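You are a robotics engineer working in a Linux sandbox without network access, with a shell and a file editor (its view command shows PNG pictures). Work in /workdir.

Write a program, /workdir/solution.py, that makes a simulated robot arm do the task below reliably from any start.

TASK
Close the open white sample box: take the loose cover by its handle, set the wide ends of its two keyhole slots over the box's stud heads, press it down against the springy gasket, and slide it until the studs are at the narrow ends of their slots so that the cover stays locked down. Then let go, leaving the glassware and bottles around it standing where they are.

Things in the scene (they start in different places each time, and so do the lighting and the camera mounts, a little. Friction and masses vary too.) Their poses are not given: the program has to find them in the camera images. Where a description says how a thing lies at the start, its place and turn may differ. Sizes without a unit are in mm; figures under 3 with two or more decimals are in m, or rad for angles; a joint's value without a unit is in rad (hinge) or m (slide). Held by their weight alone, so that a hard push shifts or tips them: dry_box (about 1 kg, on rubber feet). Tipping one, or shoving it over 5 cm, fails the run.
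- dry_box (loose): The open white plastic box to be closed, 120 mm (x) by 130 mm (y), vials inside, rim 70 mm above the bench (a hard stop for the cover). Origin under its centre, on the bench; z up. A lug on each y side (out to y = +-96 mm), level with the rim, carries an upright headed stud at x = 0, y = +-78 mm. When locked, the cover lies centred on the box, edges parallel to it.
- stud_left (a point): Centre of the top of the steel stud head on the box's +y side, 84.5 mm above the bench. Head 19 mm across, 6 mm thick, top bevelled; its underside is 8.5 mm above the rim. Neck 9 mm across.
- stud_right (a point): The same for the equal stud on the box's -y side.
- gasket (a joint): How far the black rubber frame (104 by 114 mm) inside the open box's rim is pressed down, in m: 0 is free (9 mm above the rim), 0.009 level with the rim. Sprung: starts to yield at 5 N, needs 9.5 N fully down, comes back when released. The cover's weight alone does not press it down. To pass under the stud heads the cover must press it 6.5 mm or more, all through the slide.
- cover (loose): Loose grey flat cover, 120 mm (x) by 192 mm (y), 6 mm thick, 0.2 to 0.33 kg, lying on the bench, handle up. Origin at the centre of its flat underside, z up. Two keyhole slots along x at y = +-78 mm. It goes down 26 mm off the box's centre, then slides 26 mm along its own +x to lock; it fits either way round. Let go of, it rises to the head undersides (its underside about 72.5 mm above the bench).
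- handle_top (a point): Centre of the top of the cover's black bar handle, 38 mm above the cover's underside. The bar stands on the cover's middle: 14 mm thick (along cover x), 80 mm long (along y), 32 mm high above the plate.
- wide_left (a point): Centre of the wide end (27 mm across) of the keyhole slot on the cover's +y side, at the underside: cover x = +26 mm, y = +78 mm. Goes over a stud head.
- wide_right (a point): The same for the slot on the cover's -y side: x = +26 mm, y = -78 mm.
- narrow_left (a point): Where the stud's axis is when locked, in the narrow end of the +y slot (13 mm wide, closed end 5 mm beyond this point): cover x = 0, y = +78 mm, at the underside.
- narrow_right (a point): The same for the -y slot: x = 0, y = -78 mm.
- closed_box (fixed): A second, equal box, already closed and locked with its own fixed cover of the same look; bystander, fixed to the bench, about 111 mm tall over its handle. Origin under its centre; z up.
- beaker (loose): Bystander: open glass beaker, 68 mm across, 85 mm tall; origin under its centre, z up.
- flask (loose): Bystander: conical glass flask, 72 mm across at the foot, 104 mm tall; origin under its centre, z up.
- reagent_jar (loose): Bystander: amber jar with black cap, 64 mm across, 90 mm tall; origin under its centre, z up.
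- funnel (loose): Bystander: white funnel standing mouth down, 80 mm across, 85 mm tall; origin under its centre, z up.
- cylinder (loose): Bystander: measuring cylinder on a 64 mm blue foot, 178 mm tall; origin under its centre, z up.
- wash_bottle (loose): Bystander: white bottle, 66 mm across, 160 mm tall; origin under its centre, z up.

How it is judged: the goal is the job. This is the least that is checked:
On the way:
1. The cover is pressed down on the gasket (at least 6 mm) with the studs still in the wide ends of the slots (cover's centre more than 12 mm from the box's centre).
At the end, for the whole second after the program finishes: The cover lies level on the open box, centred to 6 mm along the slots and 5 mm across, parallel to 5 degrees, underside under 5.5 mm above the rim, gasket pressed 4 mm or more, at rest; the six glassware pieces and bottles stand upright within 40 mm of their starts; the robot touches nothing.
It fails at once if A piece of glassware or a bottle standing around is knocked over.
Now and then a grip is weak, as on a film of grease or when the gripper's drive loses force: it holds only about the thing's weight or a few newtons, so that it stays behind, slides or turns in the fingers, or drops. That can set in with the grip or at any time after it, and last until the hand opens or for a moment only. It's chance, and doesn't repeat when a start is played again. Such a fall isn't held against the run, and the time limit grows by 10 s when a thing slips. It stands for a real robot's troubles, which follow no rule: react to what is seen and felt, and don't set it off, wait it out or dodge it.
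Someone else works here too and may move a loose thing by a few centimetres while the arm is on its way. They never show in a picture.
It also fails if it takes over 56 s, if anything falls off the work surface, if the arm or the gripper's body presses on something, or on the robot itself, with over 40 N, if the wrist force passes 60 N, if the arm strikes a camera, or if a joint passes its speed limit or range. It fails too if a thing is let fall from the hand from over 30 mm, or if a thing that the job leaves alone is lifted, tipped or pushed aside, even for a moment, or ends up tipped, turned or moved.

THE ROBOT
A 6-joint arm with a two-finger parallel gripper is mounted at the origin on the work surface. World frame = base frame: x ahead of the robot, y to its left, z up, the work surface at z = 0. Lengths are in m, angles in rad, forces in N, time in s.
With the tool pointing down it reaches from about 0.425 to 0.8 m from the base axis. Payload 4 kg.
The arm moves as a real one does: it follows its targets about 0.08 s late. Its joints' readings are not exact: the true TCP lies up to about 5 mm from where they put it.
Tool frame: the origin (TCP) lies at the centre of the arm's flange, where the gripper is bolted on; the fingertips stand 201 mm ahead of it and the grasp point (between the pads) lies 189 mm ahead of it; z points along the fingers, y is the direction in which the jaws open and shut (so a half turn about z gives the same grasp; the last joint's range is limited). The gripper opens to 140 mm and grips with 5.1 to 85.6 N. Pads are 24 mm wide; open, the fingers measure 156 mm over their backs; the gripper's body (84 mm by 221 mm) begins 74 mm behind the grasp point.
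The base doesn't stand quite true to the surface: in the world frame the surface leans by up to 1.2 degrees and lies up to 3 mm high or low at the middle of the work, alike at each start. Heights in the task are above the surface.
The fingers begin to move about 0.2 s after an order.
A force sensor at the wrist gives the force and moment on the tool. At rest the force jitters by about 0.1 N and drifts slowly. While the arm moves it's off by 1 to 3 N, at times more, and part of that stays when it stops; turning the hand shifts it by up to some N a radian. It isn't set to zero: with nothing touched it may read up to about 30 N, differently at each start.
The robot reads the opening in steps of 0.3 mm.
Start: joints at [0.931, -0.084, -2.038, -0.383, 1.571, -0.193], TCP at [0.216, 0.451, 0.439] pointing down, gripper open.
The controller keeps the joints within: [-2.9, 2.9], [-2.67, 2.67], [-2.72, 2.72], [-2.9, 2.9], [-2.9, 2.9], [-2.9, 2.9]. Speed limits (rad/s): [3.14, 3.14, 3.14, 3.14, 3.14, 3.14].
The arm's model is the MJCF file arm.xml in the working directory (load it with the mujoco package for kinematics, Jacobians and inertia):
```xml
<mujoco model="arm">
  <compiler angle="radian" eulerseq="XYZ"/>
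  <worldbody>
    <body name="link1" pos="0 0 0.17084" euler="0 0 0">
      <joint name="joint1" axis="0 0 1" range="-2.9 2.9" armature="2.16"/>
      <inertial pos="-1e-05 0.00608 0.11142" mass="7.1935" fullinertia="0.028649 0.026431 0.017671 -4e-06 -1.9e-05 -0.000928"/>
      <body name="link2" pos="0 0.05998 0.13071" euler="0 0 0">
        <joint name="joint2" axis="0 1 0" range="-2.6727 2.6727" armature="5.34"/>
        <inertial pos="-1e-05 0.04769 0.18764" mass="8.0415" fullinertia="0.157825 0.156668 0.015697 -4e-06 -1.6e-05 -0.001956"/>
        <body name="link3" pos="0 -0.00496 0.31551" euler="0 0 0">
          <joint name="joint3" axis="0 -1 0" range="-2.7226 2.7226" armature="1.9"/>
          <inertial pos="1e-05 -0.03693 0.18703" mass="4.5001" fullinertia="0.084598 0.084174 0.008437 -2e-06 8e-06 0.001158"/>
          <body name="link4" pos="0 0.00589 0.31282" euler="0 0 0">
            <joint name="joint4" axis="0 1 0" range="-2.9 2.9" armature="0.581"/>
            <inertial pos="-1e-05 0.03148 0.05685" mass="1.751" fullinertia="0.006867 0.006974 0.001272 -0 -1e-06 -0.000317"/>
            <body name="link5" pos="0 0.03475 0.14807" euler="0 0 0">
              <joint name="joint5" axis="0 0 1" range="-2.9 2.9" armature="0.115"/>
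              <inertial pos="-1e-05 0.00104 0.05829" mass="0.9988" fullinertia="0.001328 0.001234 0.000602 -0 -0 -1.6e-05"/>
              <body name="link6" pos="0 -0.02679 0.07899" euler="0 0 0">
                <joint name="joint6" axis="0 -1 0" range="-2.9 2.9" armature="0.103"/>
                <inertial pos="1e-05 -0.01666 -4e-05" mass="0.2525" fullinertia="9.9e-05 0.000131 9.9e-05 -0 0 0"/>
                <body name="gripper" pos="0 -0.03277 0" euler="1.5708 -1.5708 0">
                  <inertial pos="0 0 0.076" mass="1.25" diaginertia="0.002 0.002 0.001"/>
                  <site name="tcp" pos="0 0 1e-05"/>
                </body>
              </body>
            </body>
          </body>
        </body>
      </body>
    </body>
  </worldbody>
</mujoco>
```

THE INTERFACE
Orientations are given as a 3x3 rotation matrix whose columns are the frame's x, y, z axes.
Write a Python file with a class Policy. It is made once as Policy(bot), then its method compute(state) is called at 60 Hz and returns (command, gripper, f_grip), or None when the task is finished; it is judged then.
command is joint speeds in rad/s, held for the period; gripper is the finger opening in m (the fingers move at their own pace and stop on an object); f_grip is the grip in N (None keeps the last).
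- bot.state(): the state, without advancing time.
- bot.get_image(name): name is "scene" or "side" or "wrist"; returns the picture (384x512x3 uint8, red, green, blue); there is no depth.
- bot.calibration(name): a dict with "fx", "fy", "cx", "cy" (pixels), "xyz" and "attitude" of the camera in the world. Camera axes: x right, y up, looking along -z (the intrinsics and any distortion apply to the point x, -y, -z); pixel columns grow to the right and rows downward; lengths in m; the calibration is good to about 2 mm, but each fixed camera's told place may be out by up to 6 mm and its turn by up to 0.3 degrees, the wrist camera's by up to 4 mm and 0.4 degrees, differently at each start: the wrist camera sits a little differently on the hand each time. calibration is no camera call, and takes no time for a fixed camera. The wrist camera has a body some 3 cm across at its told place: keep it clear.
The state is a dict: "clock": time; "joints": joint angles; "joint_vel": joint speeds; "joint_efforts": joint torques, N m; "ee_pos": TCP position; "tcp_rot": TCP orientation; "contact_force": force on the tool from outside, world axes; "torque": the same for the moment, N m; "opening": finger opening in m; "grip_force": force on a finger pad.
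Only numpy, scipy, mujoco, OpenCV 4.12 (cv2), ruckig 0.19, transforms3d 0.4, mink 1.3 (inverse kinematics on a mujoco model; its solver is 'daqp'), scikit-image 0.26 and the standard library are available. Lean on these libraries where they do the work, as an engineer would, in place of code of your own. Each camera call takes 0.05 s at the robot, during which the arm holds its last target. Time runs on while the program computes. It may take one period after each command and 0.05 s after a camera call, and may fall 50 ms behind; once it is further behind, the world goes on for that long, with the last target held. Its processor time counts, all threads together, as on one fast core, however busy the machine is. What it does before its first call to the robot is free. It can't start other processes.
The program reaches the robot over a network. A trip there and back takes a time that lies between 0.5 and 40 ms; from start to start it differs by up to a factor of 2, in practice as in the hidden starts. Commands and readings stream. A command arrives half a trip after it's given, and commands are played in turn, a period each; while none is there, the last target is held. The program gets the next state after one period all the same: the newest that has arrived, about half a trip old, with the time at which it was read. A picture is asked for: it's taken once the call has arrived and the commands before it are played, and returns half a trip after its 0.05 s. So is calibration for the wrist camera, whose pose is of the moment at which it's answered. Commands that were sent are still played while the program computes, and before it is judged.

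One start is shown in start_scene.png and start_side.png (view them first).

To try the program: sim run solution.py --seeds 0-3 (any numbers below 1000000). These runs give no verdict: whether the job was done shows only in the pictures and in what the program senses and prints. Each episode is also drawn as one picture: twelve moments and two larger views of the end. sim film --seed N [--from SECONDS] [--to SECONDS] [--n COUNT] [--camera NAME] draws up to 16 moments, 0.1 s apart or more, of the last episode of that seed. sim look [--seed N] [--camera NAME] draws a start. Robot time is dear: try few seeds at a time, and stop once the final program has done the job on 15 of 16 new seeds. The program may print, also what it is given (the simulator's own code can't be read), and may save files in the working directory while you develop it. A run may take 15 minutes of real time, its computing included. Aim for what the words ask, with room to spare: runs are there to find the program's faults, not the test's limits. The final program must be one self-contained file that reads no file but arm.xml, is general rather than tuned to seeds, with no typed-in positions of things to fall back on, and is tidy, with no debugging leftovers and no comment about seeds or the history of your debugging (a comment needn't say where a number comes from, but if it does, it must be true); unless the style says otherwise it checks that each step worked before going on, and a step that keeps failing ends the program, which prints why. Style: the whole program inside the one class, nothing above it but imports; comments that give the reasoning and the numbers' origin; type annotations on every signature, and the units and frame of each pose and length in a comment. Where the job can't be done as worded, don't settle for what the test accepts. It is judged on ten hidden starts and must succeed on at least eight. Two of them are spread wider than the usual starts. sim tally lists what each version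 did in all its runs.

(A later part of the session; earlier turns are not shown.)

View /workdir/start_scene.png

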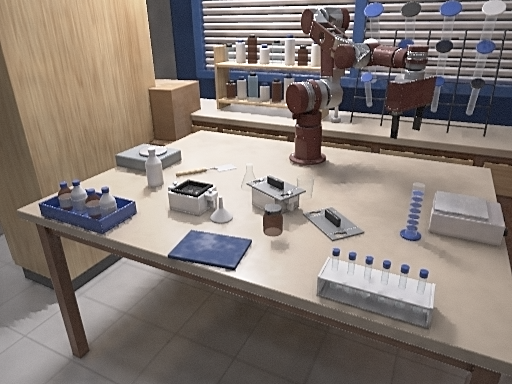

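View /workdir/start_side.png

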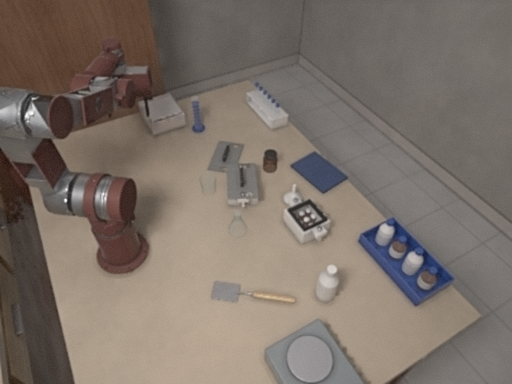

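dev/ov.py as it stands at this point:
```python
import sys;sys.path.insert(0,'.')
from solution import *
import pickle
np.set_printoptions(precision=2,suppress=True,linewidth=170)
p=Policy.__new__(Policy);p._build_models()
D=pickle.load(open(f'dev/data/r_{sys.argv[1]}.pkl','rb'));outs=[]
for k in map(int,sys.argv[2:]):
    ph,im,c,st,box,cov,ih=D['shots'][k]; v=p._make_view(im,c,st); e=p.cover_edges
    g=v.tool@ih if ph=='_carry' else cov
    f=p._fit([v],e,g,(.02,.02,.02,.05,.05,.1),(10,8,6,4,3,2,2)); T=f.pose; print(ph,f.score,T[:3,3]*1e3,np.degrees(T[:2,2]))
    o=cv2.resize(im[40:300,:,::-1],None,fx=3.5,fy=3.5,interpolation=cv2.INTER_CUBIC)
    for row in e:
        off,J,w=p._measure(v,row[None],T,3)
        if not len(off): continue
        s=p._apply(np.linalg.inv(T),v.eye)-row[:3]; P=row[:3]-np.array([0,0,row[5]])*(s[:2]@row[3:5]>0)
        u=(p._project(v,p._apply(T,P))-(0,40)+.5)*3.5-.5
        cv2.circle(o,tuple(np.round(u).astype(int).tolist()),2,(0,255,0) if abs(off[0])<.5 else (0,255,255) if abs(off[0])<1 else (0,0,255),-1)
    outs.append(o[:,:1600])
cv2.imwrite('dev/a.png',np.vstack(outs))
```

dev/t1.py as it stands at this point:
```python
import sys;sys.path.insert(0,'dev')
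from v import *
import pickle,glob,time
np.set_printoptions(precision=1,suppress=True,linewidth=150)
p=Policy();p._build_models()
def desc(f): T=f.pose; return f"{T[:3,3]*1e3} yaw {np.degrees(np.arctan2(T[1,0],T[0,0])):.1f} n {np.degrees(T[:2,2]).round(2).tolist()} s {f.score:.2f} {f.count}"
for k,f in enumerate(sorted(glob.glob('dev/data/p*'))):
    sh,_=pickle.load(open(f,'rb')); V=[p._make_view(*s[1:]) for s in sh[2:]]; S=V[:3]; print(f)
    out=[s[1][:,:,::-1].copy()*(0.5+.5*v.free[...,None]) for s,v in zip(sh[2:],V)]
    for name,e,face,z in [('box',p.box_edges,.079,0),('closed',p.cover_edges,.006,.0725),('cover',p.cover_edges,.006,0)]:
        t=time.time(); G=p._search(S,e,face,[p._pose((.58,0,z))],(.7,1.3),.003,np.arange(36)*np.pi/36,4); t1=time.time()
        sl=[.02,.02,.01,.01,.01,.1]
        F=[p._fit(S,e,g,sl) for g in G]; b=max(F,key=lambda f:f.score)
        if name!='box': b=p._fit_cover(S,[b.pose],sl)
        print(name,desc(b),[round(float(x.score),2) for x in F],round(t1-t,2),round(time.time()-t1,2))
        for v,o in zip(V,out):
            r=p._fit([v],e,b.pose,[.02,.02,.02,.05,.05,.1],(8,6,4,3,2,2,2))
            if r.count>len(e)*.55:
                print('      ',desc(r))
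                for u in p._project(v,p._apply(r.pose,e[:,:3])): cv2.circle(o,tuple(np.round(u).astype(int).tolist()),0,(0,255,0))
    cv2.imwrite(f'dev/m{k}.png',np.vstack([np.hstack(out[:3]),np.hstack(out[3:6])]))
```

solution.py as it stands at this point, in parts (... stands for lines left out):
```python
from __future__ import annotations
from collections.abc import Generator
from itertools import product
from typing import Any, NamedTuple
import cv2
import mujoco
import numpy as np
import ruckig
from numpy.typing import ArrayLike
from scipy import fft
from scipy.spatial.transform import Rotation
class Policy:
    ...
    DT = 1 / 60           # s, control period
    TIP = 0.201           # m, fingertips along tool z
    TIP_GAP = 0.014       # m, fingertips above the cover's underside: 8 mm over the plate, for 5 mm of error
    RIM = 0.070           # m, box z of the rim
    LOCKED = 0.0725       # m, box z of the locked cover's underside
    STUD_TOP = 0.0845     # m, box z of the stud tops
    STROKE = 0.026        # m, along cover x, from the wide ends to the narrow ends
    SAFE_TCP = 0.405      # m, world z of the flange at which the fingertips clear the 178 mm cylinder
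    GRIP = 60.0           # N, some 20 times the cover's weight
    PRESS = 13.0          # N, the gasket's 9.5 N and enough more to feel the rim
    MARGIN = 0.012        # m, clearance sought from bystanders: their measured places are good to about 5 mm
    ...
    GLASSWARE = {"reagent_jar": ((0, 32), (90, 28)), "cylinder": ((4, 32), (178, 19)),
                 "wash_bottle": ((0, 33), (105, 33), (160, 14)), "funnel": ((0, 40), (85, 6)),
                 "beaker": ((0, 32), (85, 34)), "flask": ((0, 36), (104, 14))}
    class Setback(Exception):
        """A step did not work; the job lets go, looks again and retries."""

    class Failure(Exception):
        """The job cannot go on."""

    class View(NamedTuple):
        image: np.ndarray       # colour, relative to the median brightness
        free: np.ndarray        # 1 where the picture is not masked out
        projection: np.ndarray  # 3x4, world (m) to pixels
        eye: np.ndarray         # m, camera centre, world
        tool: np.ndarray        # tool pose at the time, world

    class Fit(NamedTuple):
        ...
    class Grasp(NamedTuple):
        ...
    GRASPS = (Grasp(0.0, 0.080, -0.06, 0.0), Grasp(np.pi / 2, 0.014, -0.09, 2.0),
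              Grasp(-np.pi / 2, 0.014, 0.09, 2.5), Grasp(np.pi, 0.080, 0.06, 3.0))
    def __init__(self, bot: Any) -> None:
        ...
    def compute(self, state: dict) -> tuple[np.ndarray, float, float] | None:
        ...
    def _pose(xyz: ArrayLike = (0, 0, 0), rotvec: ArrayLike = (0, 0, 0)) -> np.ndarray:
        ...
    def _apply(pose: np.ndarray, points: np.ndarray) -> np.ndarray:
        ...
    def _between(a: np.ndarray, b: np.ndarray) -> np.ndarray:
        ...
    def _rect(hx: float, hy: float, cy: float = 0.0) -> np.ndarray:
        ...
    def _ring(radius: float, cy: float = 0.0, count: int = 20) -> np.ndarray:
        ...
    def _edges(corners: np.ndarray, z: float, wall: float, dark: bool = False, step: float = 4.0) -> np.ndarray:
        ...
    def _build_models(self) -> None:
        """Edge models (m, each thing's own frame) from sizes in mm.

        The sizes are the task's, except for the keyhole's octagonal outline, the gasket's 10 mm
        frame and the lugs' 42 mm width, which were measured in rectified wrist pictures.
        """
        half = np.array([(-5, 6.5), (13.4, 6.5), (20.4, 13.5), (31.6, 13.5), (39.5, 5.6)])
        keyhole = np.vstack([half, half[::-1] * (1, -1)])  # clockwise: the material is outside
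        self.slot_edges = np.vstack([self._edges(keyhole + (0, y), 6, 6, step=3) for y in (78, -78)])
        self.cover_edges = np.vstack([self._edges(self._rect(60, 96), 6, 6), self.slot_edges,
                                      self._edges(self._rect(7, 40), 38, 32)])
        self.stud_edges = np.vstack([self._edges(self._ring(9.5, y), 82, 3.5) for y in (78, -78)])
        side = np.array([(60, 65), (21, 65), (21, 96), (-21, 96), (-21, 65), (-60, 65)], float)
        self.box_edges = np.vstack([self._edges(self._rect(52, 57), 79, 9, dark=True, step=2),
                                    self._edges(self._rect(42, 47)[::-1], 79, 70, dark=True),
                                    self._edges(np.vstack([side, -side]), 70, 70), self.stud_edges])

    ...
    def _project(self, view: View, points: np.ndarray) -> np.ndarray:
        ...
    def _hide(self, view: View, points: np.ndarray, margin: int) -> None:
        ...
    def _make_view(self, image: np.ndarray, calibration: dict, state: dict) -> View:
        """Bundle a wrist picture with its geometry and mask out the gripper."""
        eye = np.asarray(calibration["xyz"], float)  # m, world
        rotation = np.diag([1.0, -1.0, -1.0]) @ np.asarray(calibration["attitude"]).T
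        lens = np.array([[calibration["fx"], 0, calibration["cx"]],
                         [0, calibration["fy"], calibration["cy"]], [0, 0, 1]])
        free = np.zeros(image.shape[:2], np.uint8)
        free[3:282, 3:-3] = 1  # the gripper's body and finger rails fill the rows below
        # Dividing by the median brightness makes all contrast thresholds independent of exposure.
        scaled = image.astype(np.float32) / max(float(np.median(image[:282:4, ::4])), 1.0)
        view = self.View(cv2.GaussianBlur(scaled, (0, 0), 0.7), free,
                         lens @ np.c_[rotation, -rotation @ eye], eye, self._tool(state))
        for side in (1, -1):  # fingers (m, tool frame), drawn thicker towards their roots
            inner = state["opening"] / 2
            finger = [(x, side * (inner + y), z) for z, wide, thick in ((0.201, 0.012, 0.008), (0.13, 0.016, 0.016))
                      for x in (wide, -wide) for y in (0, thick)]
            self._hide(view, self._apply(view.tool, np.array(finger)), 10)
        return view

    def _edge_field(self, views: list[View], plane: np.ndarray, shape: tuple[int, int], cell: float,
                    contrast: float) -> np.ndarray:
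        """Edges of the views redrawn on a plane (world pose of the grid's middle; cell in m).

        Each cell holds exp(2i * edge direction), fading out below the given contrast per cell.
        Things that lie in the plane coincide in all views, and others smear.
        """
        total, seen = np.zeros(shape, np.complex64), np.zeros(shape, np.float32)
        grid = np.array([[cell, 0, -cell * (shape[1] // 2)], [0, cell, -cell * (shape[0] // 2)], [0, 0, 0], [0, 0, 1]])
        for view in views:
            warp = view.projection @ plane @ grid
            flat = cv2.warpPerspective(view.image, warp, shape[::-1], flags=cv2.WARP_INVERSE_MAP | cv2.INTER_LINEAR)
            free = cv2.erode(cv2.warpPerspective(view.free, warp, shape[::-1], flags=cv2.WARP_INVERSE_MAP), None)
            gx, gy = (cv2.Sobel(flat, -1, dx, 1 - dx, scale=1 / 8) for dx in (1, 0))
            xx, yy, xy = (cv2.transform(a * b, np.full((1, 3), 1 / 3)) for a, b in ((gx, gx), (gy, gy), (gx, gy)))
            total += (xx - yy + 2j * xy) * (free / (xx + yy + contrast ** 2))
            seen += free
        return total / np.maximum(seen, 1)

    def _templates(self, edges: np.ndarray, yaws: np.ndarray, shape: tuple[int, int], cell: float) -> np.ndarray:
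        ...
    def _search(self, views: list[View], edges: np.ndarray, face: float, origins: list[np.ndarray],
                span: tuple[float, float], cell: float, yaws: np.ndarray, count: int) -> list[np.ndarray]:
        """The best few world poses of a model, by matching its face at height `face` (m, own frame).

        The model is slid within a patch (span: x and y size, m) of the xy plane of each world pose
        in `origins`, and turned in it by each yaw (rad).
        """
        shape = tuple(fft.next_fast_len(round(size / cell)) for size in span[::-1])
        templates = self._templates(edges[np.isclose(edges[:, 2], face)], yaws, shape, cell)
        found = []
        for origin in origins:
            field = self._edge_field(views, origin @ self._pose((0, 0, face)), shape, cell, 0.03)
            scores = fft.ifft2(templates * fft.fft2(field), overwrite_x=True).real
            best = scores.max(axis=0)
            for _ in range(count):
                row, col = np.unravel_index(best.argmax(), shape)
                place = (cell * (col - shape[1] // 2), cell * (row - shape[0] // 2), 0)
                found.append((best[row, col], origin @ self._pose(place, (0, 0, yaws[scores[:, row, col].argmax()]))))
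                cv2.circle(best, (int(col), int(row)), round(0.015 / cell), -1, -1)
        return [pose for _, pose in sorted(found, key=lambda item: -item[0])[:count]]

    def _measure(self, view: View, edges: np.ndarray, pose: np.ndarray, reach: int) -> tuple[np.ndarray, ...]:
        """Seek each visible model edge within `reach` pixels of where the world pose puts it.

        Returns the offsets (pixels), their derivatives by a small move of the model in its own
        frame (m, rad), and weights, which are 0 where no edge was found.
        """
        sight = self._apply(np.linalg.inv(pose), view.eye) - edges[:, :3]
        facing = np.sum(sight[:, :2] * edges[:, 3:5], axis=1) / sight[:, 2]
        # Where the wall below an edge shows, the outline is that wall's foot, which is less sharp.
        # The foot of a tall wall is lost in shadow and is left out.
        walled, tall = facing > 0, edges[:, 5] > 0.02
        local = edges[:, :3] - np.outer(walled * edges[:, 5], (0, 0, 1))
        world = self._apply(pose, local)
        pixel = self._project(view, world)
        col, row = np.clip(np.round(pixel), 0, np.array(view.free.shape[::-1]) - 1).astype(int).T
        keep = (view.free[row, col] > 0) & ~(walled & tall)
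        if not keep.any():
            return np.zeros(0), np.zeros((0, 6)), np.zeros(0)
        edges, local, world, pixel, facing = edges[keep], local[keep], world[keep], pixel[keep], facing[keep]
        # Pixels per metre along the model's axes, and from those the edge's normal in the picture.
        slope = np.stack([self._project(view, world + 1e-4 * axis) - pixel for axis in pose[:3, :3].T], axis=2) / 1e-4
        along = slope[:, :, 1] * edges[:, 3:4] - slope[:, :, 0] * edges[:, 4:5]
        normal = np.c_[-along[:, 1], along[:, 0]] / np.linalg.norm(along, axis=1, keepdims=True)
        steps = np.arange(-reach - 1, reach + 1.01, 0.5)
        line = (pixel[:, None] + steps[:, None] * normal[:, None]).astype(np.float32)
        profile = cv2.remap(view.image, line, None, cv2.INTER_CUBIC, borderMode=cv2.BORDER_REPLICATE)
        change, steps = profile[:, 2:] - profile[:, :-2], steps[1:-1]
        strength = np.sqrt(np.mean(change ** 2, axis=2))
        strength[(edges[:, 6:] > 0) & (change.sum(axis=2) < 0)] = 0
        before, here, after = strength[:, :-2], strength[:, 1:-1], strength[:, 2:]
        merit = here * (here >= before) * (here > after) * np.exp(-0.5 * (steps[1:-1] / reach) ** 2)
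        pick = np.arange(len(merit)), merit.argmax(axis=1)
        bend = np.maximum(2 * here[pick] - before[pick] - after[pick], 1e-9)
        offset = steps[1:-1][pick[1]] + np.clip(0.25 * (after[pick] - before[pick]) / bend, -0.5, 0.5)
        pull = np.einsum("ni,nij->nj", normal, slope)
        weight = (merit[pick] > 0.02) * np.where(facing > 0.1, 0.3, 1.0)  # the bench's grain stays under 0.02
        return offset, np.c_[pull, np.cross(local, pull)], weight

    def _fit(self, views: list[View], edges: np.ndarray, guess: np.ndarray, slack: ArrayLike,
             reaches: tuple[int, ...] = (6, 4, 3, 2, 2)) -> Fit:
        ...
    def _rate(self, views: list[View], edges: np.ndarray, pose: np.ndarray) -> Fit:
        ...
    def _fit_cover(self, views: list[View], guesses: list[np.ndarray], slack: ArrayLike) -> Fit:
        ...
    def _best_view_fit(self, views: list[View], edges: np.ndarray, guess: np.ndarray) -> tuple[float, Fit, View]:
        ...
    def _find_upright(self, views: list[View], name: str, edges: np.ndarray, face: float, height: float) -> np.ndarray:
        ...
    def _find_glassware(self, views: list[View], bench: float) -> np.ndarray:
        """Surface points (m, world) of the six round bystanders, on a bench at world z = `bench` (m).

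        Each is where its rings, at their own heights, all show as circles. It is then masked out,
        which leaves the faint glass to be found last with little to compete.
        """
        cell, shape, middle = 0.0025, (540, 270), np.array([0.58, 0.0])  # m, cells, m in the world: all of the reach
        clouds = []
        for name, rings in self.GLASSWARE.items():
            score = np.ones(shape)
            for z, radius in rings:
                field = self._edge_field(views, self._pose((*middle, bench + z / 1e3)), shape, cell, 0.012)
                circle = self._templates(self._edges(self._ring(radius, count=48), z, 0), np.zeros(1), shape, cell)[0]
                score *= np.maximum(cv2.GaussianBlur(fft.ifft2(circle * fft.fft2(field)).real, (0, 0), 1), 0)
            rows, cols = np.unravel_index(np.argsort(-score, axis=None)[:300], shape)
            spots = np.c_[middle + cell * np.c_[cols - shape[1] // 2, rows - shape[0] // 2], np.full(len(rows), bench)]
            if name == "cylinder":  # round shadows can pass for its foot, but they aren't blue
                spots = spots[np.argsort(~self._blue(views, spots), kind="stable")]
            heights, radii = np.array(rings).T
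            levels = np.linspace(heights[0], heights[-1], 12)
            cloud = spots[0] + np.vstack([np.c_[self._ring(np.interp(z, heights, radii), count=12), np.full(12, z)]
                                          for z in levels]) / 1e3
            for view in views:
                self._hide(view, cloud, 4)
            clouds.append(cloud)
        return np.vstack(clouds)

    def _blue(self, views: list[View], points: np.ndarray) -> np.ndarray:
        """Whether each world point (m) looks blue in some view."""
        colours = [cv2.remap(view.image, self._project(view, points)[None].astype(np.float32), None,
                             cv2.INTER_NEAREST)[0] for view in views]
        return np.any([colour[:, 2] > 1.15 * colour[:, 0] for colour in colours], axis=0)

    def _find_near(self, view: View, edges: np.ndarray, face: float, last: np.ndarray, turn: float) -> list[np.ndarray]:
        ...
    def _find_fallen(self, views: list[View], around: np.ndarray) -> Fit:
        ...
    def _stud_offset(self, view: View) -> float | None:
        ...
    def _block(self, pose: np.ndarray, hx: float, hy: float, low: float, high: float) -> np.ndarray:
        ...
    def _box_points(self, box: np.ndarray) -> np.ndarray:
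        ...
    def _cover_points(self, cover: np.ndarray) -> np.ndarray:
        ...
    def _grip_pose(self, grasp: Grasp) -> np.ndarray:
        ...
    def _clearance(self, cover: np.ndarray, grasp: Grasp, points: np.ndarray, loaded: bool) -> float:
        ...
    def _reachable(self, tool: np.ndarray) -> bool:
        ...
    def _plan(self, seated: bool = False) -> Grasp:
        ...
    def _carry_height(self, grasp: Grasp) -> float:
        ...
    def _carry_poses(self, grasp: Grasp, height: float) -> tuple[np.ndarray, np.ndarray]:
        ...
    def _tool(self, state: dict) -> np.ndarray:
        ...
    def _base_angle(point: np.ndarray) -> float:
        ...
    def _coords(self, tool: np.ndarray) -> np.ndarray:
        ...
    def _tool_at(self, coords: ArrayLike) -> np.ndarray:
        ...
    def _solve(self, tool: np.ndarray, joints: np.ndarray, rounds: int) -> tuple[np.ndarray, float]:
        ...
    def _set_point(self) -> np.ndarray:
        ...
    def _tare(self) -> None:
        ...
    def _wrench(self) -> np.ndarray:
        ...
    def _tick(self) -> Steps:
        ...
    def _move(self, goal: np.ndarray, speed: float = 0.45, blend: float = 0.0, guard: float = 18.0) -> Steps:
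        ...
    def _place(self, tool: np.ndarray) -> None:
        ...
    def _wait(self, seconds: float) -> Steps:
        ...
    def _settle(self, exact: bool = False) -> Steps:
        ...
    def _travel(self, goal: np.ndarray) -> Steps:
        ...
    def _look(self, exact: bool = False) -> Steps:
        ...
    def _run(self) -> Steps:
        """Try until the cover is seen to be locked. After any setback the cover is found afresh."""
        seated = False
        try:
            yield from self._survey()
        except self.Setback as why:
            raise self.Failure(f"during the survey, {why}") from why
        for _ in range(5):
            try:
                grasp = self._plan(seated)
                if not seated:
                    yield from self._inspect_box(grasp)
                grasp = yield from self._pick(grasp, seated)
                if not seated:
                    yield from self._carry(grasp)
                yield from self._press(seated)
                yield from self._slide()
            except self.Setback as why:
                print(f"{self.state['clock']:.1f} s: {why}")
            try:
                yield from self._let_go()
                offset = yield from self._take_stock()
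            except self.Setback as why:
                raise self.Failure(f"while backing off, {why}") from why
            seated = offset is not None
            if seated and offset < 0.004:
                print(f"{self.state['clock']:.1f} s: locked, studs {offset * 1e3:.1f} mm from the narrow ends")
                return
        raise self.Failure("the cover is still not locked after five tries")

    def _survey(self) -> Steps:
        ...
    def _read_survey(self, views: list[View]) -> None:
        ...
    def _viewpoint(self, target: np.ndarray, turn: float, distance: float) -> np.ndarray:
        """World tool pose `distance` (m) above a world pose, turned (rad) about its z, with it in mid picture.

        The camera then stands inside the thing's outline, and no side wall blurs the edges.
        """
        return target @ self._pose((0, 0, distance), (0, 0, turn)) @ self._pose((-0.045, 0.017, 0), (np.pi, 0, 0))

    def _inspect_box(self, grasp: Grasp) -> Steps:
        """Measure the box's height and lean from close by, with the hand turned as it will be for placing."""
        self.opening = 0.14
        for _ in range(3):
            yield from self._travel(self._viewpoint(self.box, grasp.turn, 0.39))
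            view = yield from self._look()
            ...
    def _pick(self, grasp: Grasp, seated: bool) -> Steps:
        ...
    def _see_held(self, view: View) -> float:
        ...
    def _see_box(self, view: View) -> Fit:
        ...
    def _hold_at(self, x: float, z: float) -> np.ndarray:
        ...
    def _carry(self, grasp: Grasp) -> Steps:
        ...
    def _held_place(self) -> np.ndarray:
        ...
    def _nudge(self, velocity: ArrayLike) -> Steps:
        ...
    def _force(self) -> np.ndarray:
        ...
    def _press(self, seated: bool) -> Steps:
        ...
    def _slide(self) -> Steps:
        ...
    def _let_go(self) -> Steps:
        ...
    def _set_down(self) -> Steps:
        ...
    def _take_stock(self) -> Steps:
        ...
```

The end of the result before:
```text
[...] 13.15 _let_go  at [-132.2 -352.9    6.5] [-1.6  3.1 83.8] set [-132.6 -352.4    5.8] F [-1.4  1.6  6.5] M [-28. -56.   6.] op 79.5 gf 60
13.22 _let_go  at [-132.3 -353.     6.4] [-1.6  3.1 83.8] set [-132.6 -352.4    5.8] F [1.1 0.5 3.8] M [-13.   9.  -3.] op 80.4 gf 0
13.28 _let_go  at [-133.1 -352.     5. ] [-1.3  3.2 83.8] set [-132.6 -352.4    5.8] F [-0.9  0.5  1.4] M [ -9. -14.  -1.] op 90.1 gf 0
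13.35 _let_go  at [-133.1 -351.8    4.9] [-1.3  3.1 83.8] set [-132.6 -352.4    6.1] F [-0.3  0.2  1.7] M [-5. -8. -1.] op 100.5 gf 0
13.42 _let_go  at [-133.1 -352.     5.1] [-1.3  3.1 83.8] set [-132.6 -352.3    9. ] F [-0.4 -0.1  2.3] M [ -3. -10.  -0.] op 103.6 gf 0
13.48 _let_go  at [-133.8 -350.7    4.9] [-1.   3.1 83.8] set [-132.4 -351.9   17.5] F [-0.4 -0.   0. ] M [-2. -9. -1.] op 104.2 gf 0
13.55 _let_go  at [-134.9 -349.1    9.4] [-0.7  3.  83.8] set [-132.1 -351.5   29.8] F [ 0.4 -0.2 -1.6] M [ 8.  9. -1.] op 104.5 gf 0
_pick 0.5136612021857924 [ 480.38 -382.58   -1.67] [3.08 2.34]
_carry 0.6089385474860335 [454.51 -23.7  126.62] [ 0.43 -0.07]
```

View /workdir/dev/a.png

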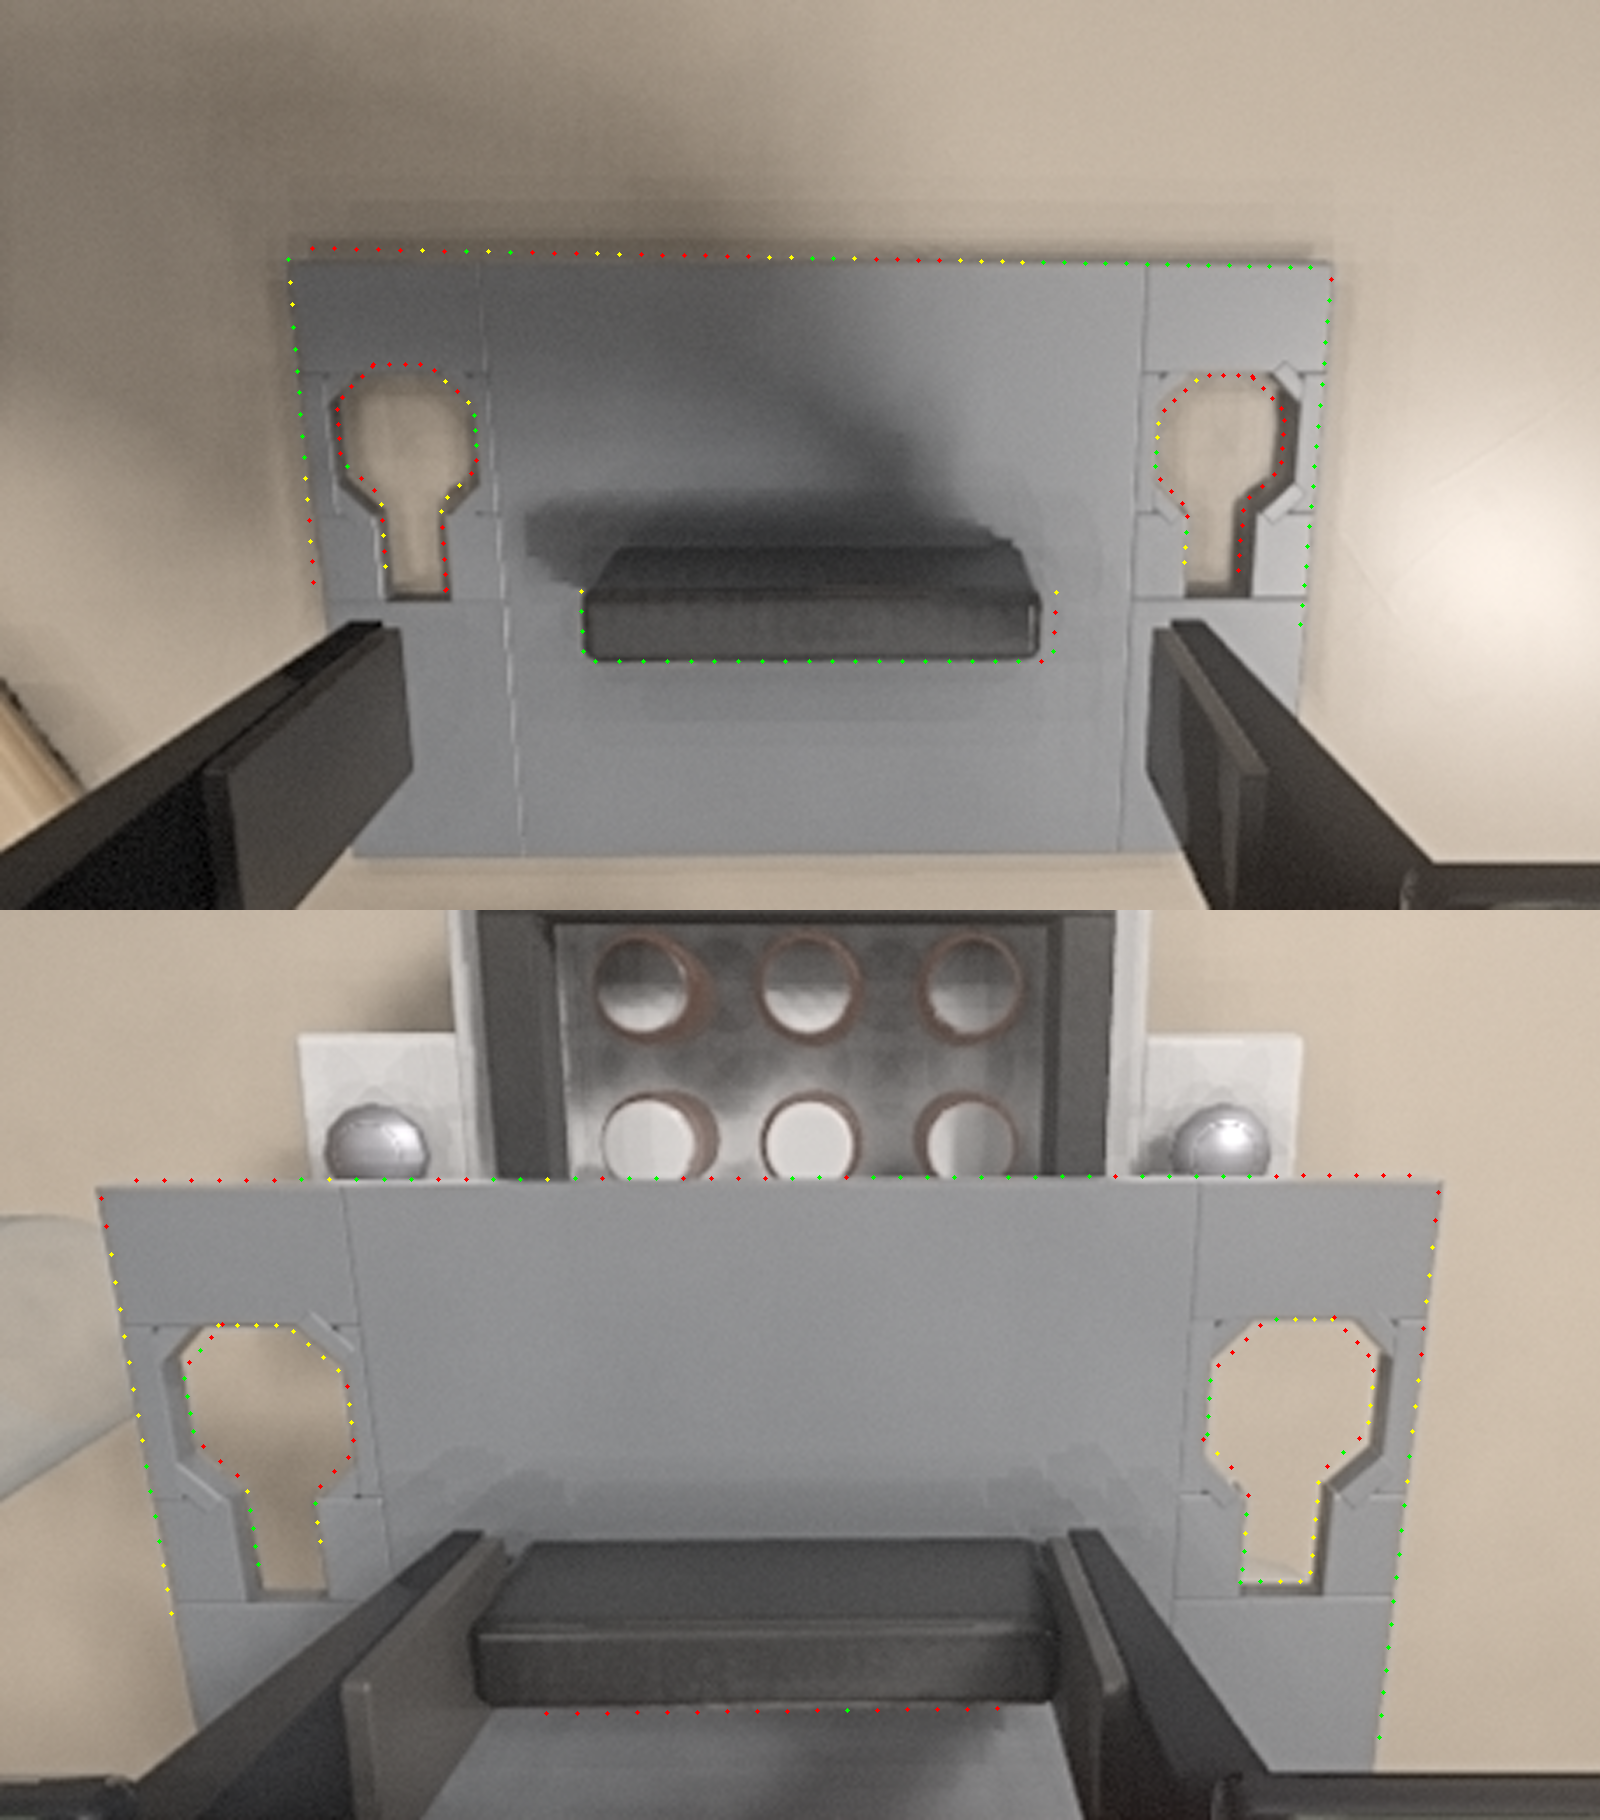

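```bash
cd /workdir; cat > dev/g2.py <<'E'
import sys;sys.path.insert(0,'.')
from solution import *
import pickle
p=Policy.__new__(Policy);p._build_models()
D=pickle.load(open(f'dev/data/r_165999.pkl','rb'));outs=[]
ph,im,c,st,box,cov,ih=D['shots'][13]; v=p._make_view(im,c,st); e=p._edges(p._rect(60,96),6,6)
def rect(v,im,T,y0):
    X,Y=np.meshgrid(np.arange(-150,650)*1e-4,y0+np.arange(-200,200)*1e-4)
    o=cv2.remap(im[:,:,::-1],p._project(v,p._apply(T,np.stack([X,Y,0*X+.006],-1))).astype('f4'),None,cv2.INTER_CUBIC)
    o=cv2.convertScaleAbs(o,alpha=2.2,beta=-150)
    for i in range(0,400,50):
        for j in range(0,800,50): cv2.circle(o,(j,i),1,(0,0,255),-1)
    return o
ph,im,c,st,box,cov,ih=D['shots'][7]; v=p._make_view(im,c,st)
f=p._fit([v],e,cov,(.02,.02,.02,.05,.05,.1),(10,8,6,4,3,2,2)); print(ph,f.score,f.pose)
a=np.hstack([rect(v,im,f.pose,y) for y in (.078,-.078)])
ph,im,c,st,box,cov,ih=D['shots'][11]; v=p._make_view(im,c,st)
e2=np.vstack([e,p._edges(np.array([(-5,60),(-5,96)]),6,0)[:0]])
f=p._fit([v],e,v.tool@ih,(.02,.02,.02,.05,.05,.1),(10,8,6,4,3,2,2)); print(ph,f.score,f.pose)
b=np.hstack([rect(v,im,f.pose,y) for y in (.078,-.078)])
ims=[]
for k in (9,10,11):
    L=np.log(D['shots'][k][1][:300].astype('f4')+8); ims.append(np.clip((L[...,0]-L[...,2])*500+80,0,255).astype('u1'))
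cc=cv2.cvtColor(cv2.resize(np.hstack(ims),(1600,312)),cv2.COLOR_GRAY2BGR)
cv2.imwrite('dev/a.png',np.vstack([a,b,cc]))
E
python dev/g2.py
```

View /workdir/dev/a.png

```text
_take_stock 0.8012820512820513 [[-1.75899587e-01 -9.84407706e-01  8.96890689e-04  4.77513344e-01]
 [ 9.83790559e-01 -1.75821433e-01 -3.52556416e-02 -3.82580818e-01]
 [ 3.48636178e-02 -5.31910019e-03  9.99377924e-01  1.71636169e-03]
 [ 0.00000000e+00  0.00000000e+00  0.00000000e+00  1.00000000e+00]]
_carry 0.7865168539325843 [[ 0.9586306  -0.28420057 -0.01604405  0.45460658]
 [ 0.28407954  0.9587544  -0.00942465 -0.02387226]
 [ 0.01806079  0.00447697  0.99982687  0.12643482]
 [ 0.          0.          0.          1.        ]]
```

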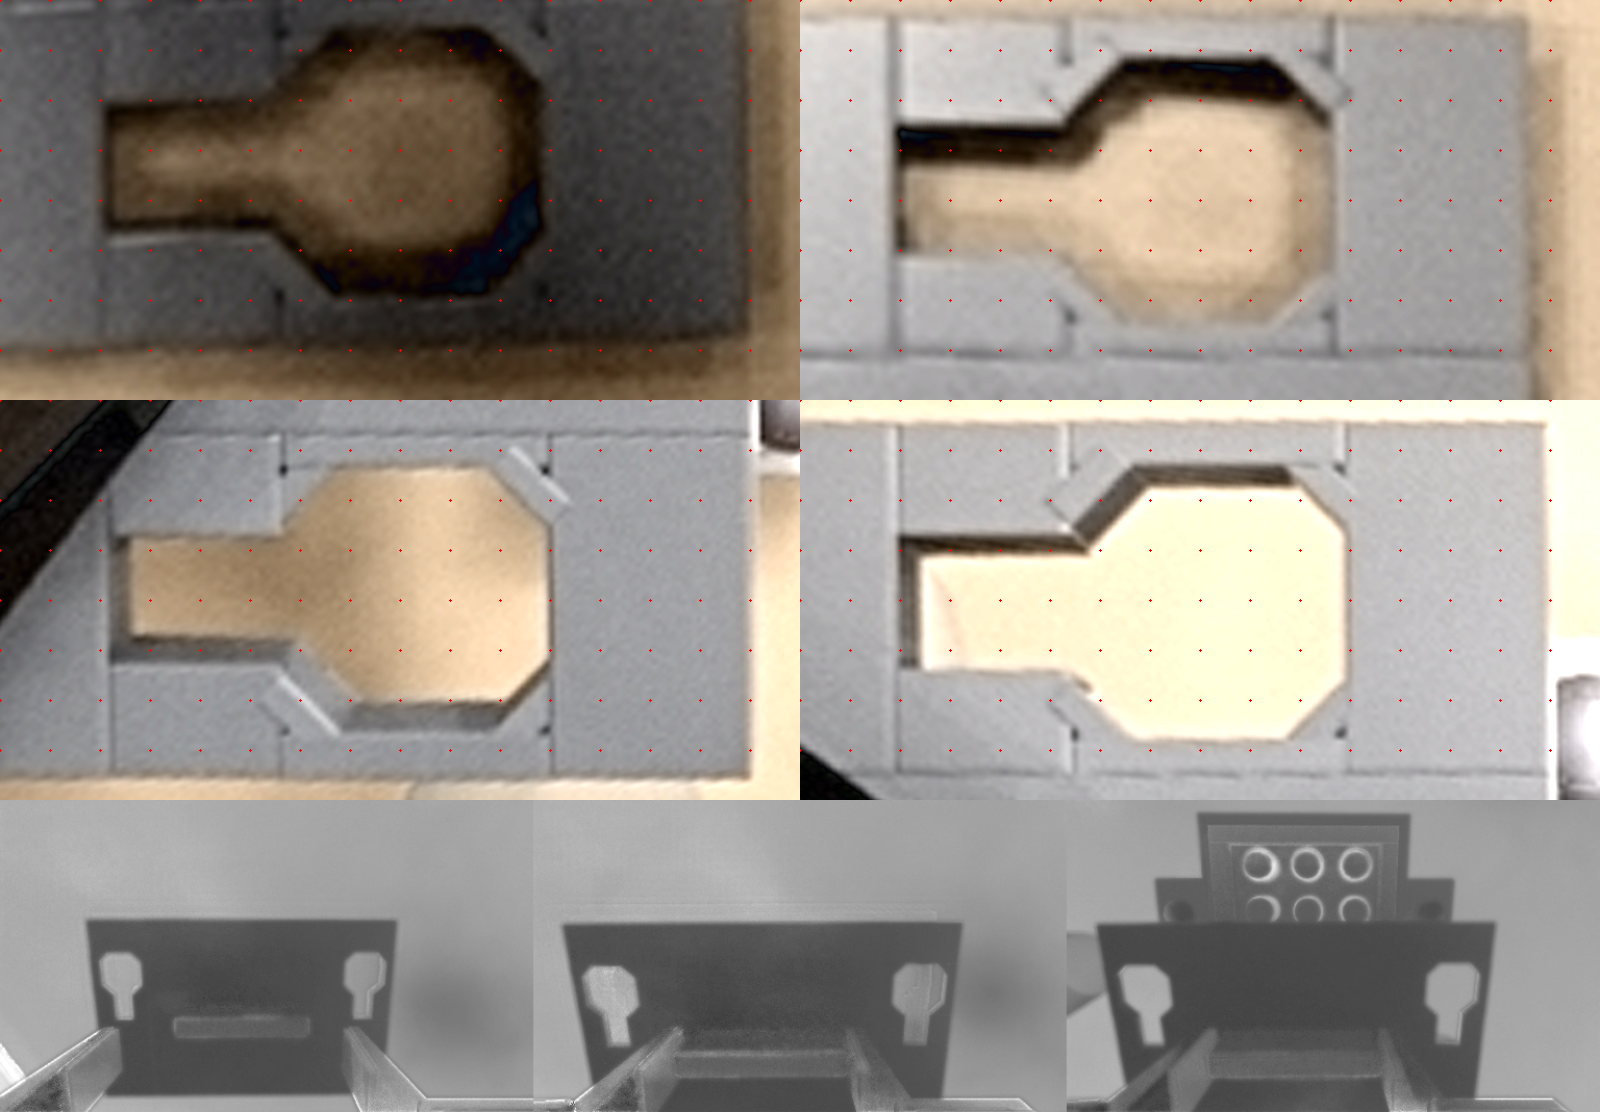

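```bash
cd /workdir; cat > dev/ed.py <<'E'
def rep(pairs,f='solution.py'):
    s=open(f).read()
    for a,b in pairs:
        assert s.count(a)==1,(s.count(a),a)
        s=s.replace(a,b)
    open(f,'w').write(s)
def repfn(name,new,f='solution.py'):
    import re
    s=open(f).read()
    m=re.search(r'    def '+name+r'\(.*?(?=\n\n    (def |@|# ---)|\n*\Z)',s,re.S); assert m,name
    open(f,'w').write(s[:m.start()]+new.strip('\n')+s[m.end():])
E
python - <<'E'
import sys;sys.path.insert(0,'dev')
from ed import *
rep([("(13.4, 6.5), (20.4, 13.5), (31.6, 13.5), (39.5, 5.6)","(12, 6.5), (18.5, 13.5), (33.5, 13.5), (39.5, 7.5)"),
("self._edges(self._rect(7, 40), 38, 32)])","self._edges(self._rect(7, 40), 36.5, 30.5)])  # below the bar's bevel"),
("""        free[3:282, 3:-3] = 1  # the gripper's body and finger rails fill the rows below
        # Dividing by the median brightness makes all contrast thresholds independent of exposure.
        scaled = image.astype(np.float32) / max(float(np.median(image[:282:4, ::4])), 1.0)
        view = self.View(cv2.GaussianBlur(scaled, (0, 0), 0.7), free,
""","""        free[3:280, 3:-3] = free[280:292, 130:340] = 1  # the gripper's body and rails fill the rows below
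        # Logarithms make contrasts independent of exposure (the offset tames noise in the dark). Red
        # over blue sets grey things off from the beige bench whatever shadows fall, so it counts most.
        logs = np.log(cv2.GaussianBlur(image.astype(np.float32), (0, 0), 0.7) + 25)
        view = self.View(cv2.transform(logs, np.array([[1 / 3, 1 / 3, 1 / 3], [5, 0, -5]])), free,
"""),
("np.full((1, 3), 1 / 3)","np.ones((1, 2))"),
("np.sqrt(np.mean(change ** 2, axis=2))","np.linalg.norm(change, axis=2)"),
("(change.sum(axis=2) < 0)","(change[:, :, 0] < 0)"),
("weight = (merit[pick] > 0.02) * np.where(facing > 0.1, 0.3, 1.0)  # the bench's grain stays under 0.02","weight = (merit[pick] > 0.05) * np.where(facing > 0.1, 0.5, 1.0)  # the bench's grain stays under 0.05"),
("colour[:, 2] > 1.15 * colour[:, 0]","colour[:, 1] < -0.5"),
("shape, cell, 0.03)","shape, cell, 0.06)"),("shape, cell, 0.012)","shape, cell, 0.02)"),
("# colour, relative to the median brightness","# two channels: log brightness and log red over blue"),
])
E
cat > dev/t4.py <<'E'
import sys;sys.path.insert(0,'.')
from solution import *
import pickle,glob
np.set_printoptions(precision=2,suppress=True,linewidth=170)
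p=Policy.__new__(Policy);p._build_models()
D=pickle.load(open(f'dev/data/r_165999.pkl','rb'))
for ph,im,c,st,box,cov,ih in D['shots'][4:]:
    v=p._make_view(im,c,st); e=p.cover_edges
    g=v.tool@ih if ph=='_carry' else cov
    if ph=='_inspect_box': e=p.box_edges; g=box
    f=p._fit([v],e,g,(.02,.02,.02,.05,.05,.1),(10,8,6,4,3,2,2)); T=f.pose
    b=p._between(np.linalg.inv(p._grip_pose(p.GRASPS[0])),np.linalg.inv(v.tool)@T)
    print(ph,'%.2f'%f.score,f.count,T[:3,3]*1e3,np.degrees(T[:2,2]),b[:3]*1e3,np.degrees(b[3:]))
print(np.percentile(np.linalg.norm(np.diff(v.image[20:200,430:500],axis=0),axis=2),[50,90,99]))
outs=[]
for f in sorted(glob.glob('dev/data/p*'))+['r']:
    sh=[s[1:4] for s in (pickle.load(open(f,'rb'))[0][2:5] if f!='r' else D['shots'][:4])]
    V=[p._make_view(*s) for s in sh]; p._read_survey(V)
    print(p.box[:3,3],p.cover[:3,3],[(c[:12].mean(0)[:2]) for c in p.bystanders[len(p.closed_points):].reshape(6,-1,3)])
E
python dev/t4.py; python dev/ov.py 165999 9 11
```

View /workdir/dev/a.png

```text
_inspect_box 0.93 414 [509.39  -7.25  -5.28] [1.56 0.24] [  41.14  -16.12 -181.25] [1.04 1.09 0.07]
_pick 0.89 209 [ 478.27 -382.53   -3.92] [1.42 0.48] [ -9.89   2.68 -61.96] [ 0.86 -0.94 -0.31]
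_carry 0.77 177 [ 480.59 -382.07   10.  ] [1.81 1.93] [-3.67 -0.54 -6.3 ] [-0.4  -0.34  0.7 ]
_take_stock 0.86 270 [ 480.13 -382.88   -3.5 ] [1.17 0.82] [  41.82  -18.23 -118.79] [ 1.15  0.84 -0.05]
_inspect_box 0.97 398 [509.32  -7.5   -4.94] [1.65 0.37] [  45.19  -17.68 -174.79] [-0.36  0.13  0.01]
_pick 0.86 220 [ 480.37 -383.2    -3.29] [1.44 0.49] [ -0.85  -1.88 -53.28] [ 1.5  -0.31 -0.26]
_carry 0.71 181 [ 478.69 -383.06    9.62] [1.78 1.89] [ 0.18  0.19 -1.81] [ 1.25 -2.09  0.13]
_carry 0.73 181 [454.51 -23.47 126.27] [-0.48  0.07] [ 0.36  0.39 -1.87] [ 0.74 -3.05  0.23]
_carry 0.76 181 [487.04 -14.25  88.33] [1.1  0.48] [ 0.39  0.54 -1.81] [ 0.46 -3.34  0.11]
_take_stock 0.81 265 [508.01  -6.17  67.74] [ 2.   -0.35] [  42.53  -15.88 -102.39] [0.76 1.61 0.42]
[0.   0.01 0.01]
[ 0.48 -0.36 -0.  ] [ 0.51 -0.09 -0.01] [array([0.7 , 0.17]), array([0.52, 0.52]), array([ 0.52, -0.51]), array([ 0.71, -0.08]), array([0.36, 0.16]), array([0.8 , 0.07])]
[ 0.6  -0.01 -0.01] [ 0.48 -0.22 -0.01] [array([0.72, 0.17]), array([0.54, 0.5 ]), array([ 0.49, -0.46]), array([ 0.71, -0.13]), array([0.37, 0.14]), array([0.81, 0.07])]
[ 0.5  -0.02 -0.  ] [ 0.52 -0.2  -0.  ] [array([0.71, 0.14]), array([0.48, 0.46]), array([ 0.55, -0.49]), array([ 0.71, -0.14]), array([0.67, 0.09]), array([0.81, 0.07])]
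[ 0.41  0.35 -0.01] [ 0.52 -0.06 -0.01] [array([0.71, 0.14]), array([0.52, 0.48]), array([ 0.51, -0.51]), array([ 0.69, -0.18]), array([0.38, 0.13]), array([ 0.39, -0.1 ])]
[ 0.53  0.23 -0.01] [ 0.48 -0.39 -0.01] [array([0.71, 0.17]), array([0.52, 0.46]), array([ 0.55, -0.51]), array([ 0.72, -0.12]), array([0.37, 0.11]), array([ 0.41, -0.16])]
[ 0.51 -0.01 -0.  ] [ 0.48 -0.38 -0.01] [array([0.77, 0.15]), array([0.51, 0.49]), array([ 0.51, -0.51]), array([ 0.71, -0.14]), array([0.41, 0.16]), array([ 0.4 , -0.15])]
[ 0.51 -0.01 -0.  ] [ 0.48 -0.38 -0.  ] [array([0.77, 0.15]), array([0.51, 0.49]), array([ 0.51, -0.51]), array([ 0.71, -0.14]), array([0.41, 0.16]), array([ 0.4 , -0.15])]
_pick 0.8590909090909091 [ 480.37 -383.2    -3.29] [1.44 0.49]
_carry 0.7292817679558011 [454.51 -23.47 126.27] [-0.48  0.07]
```

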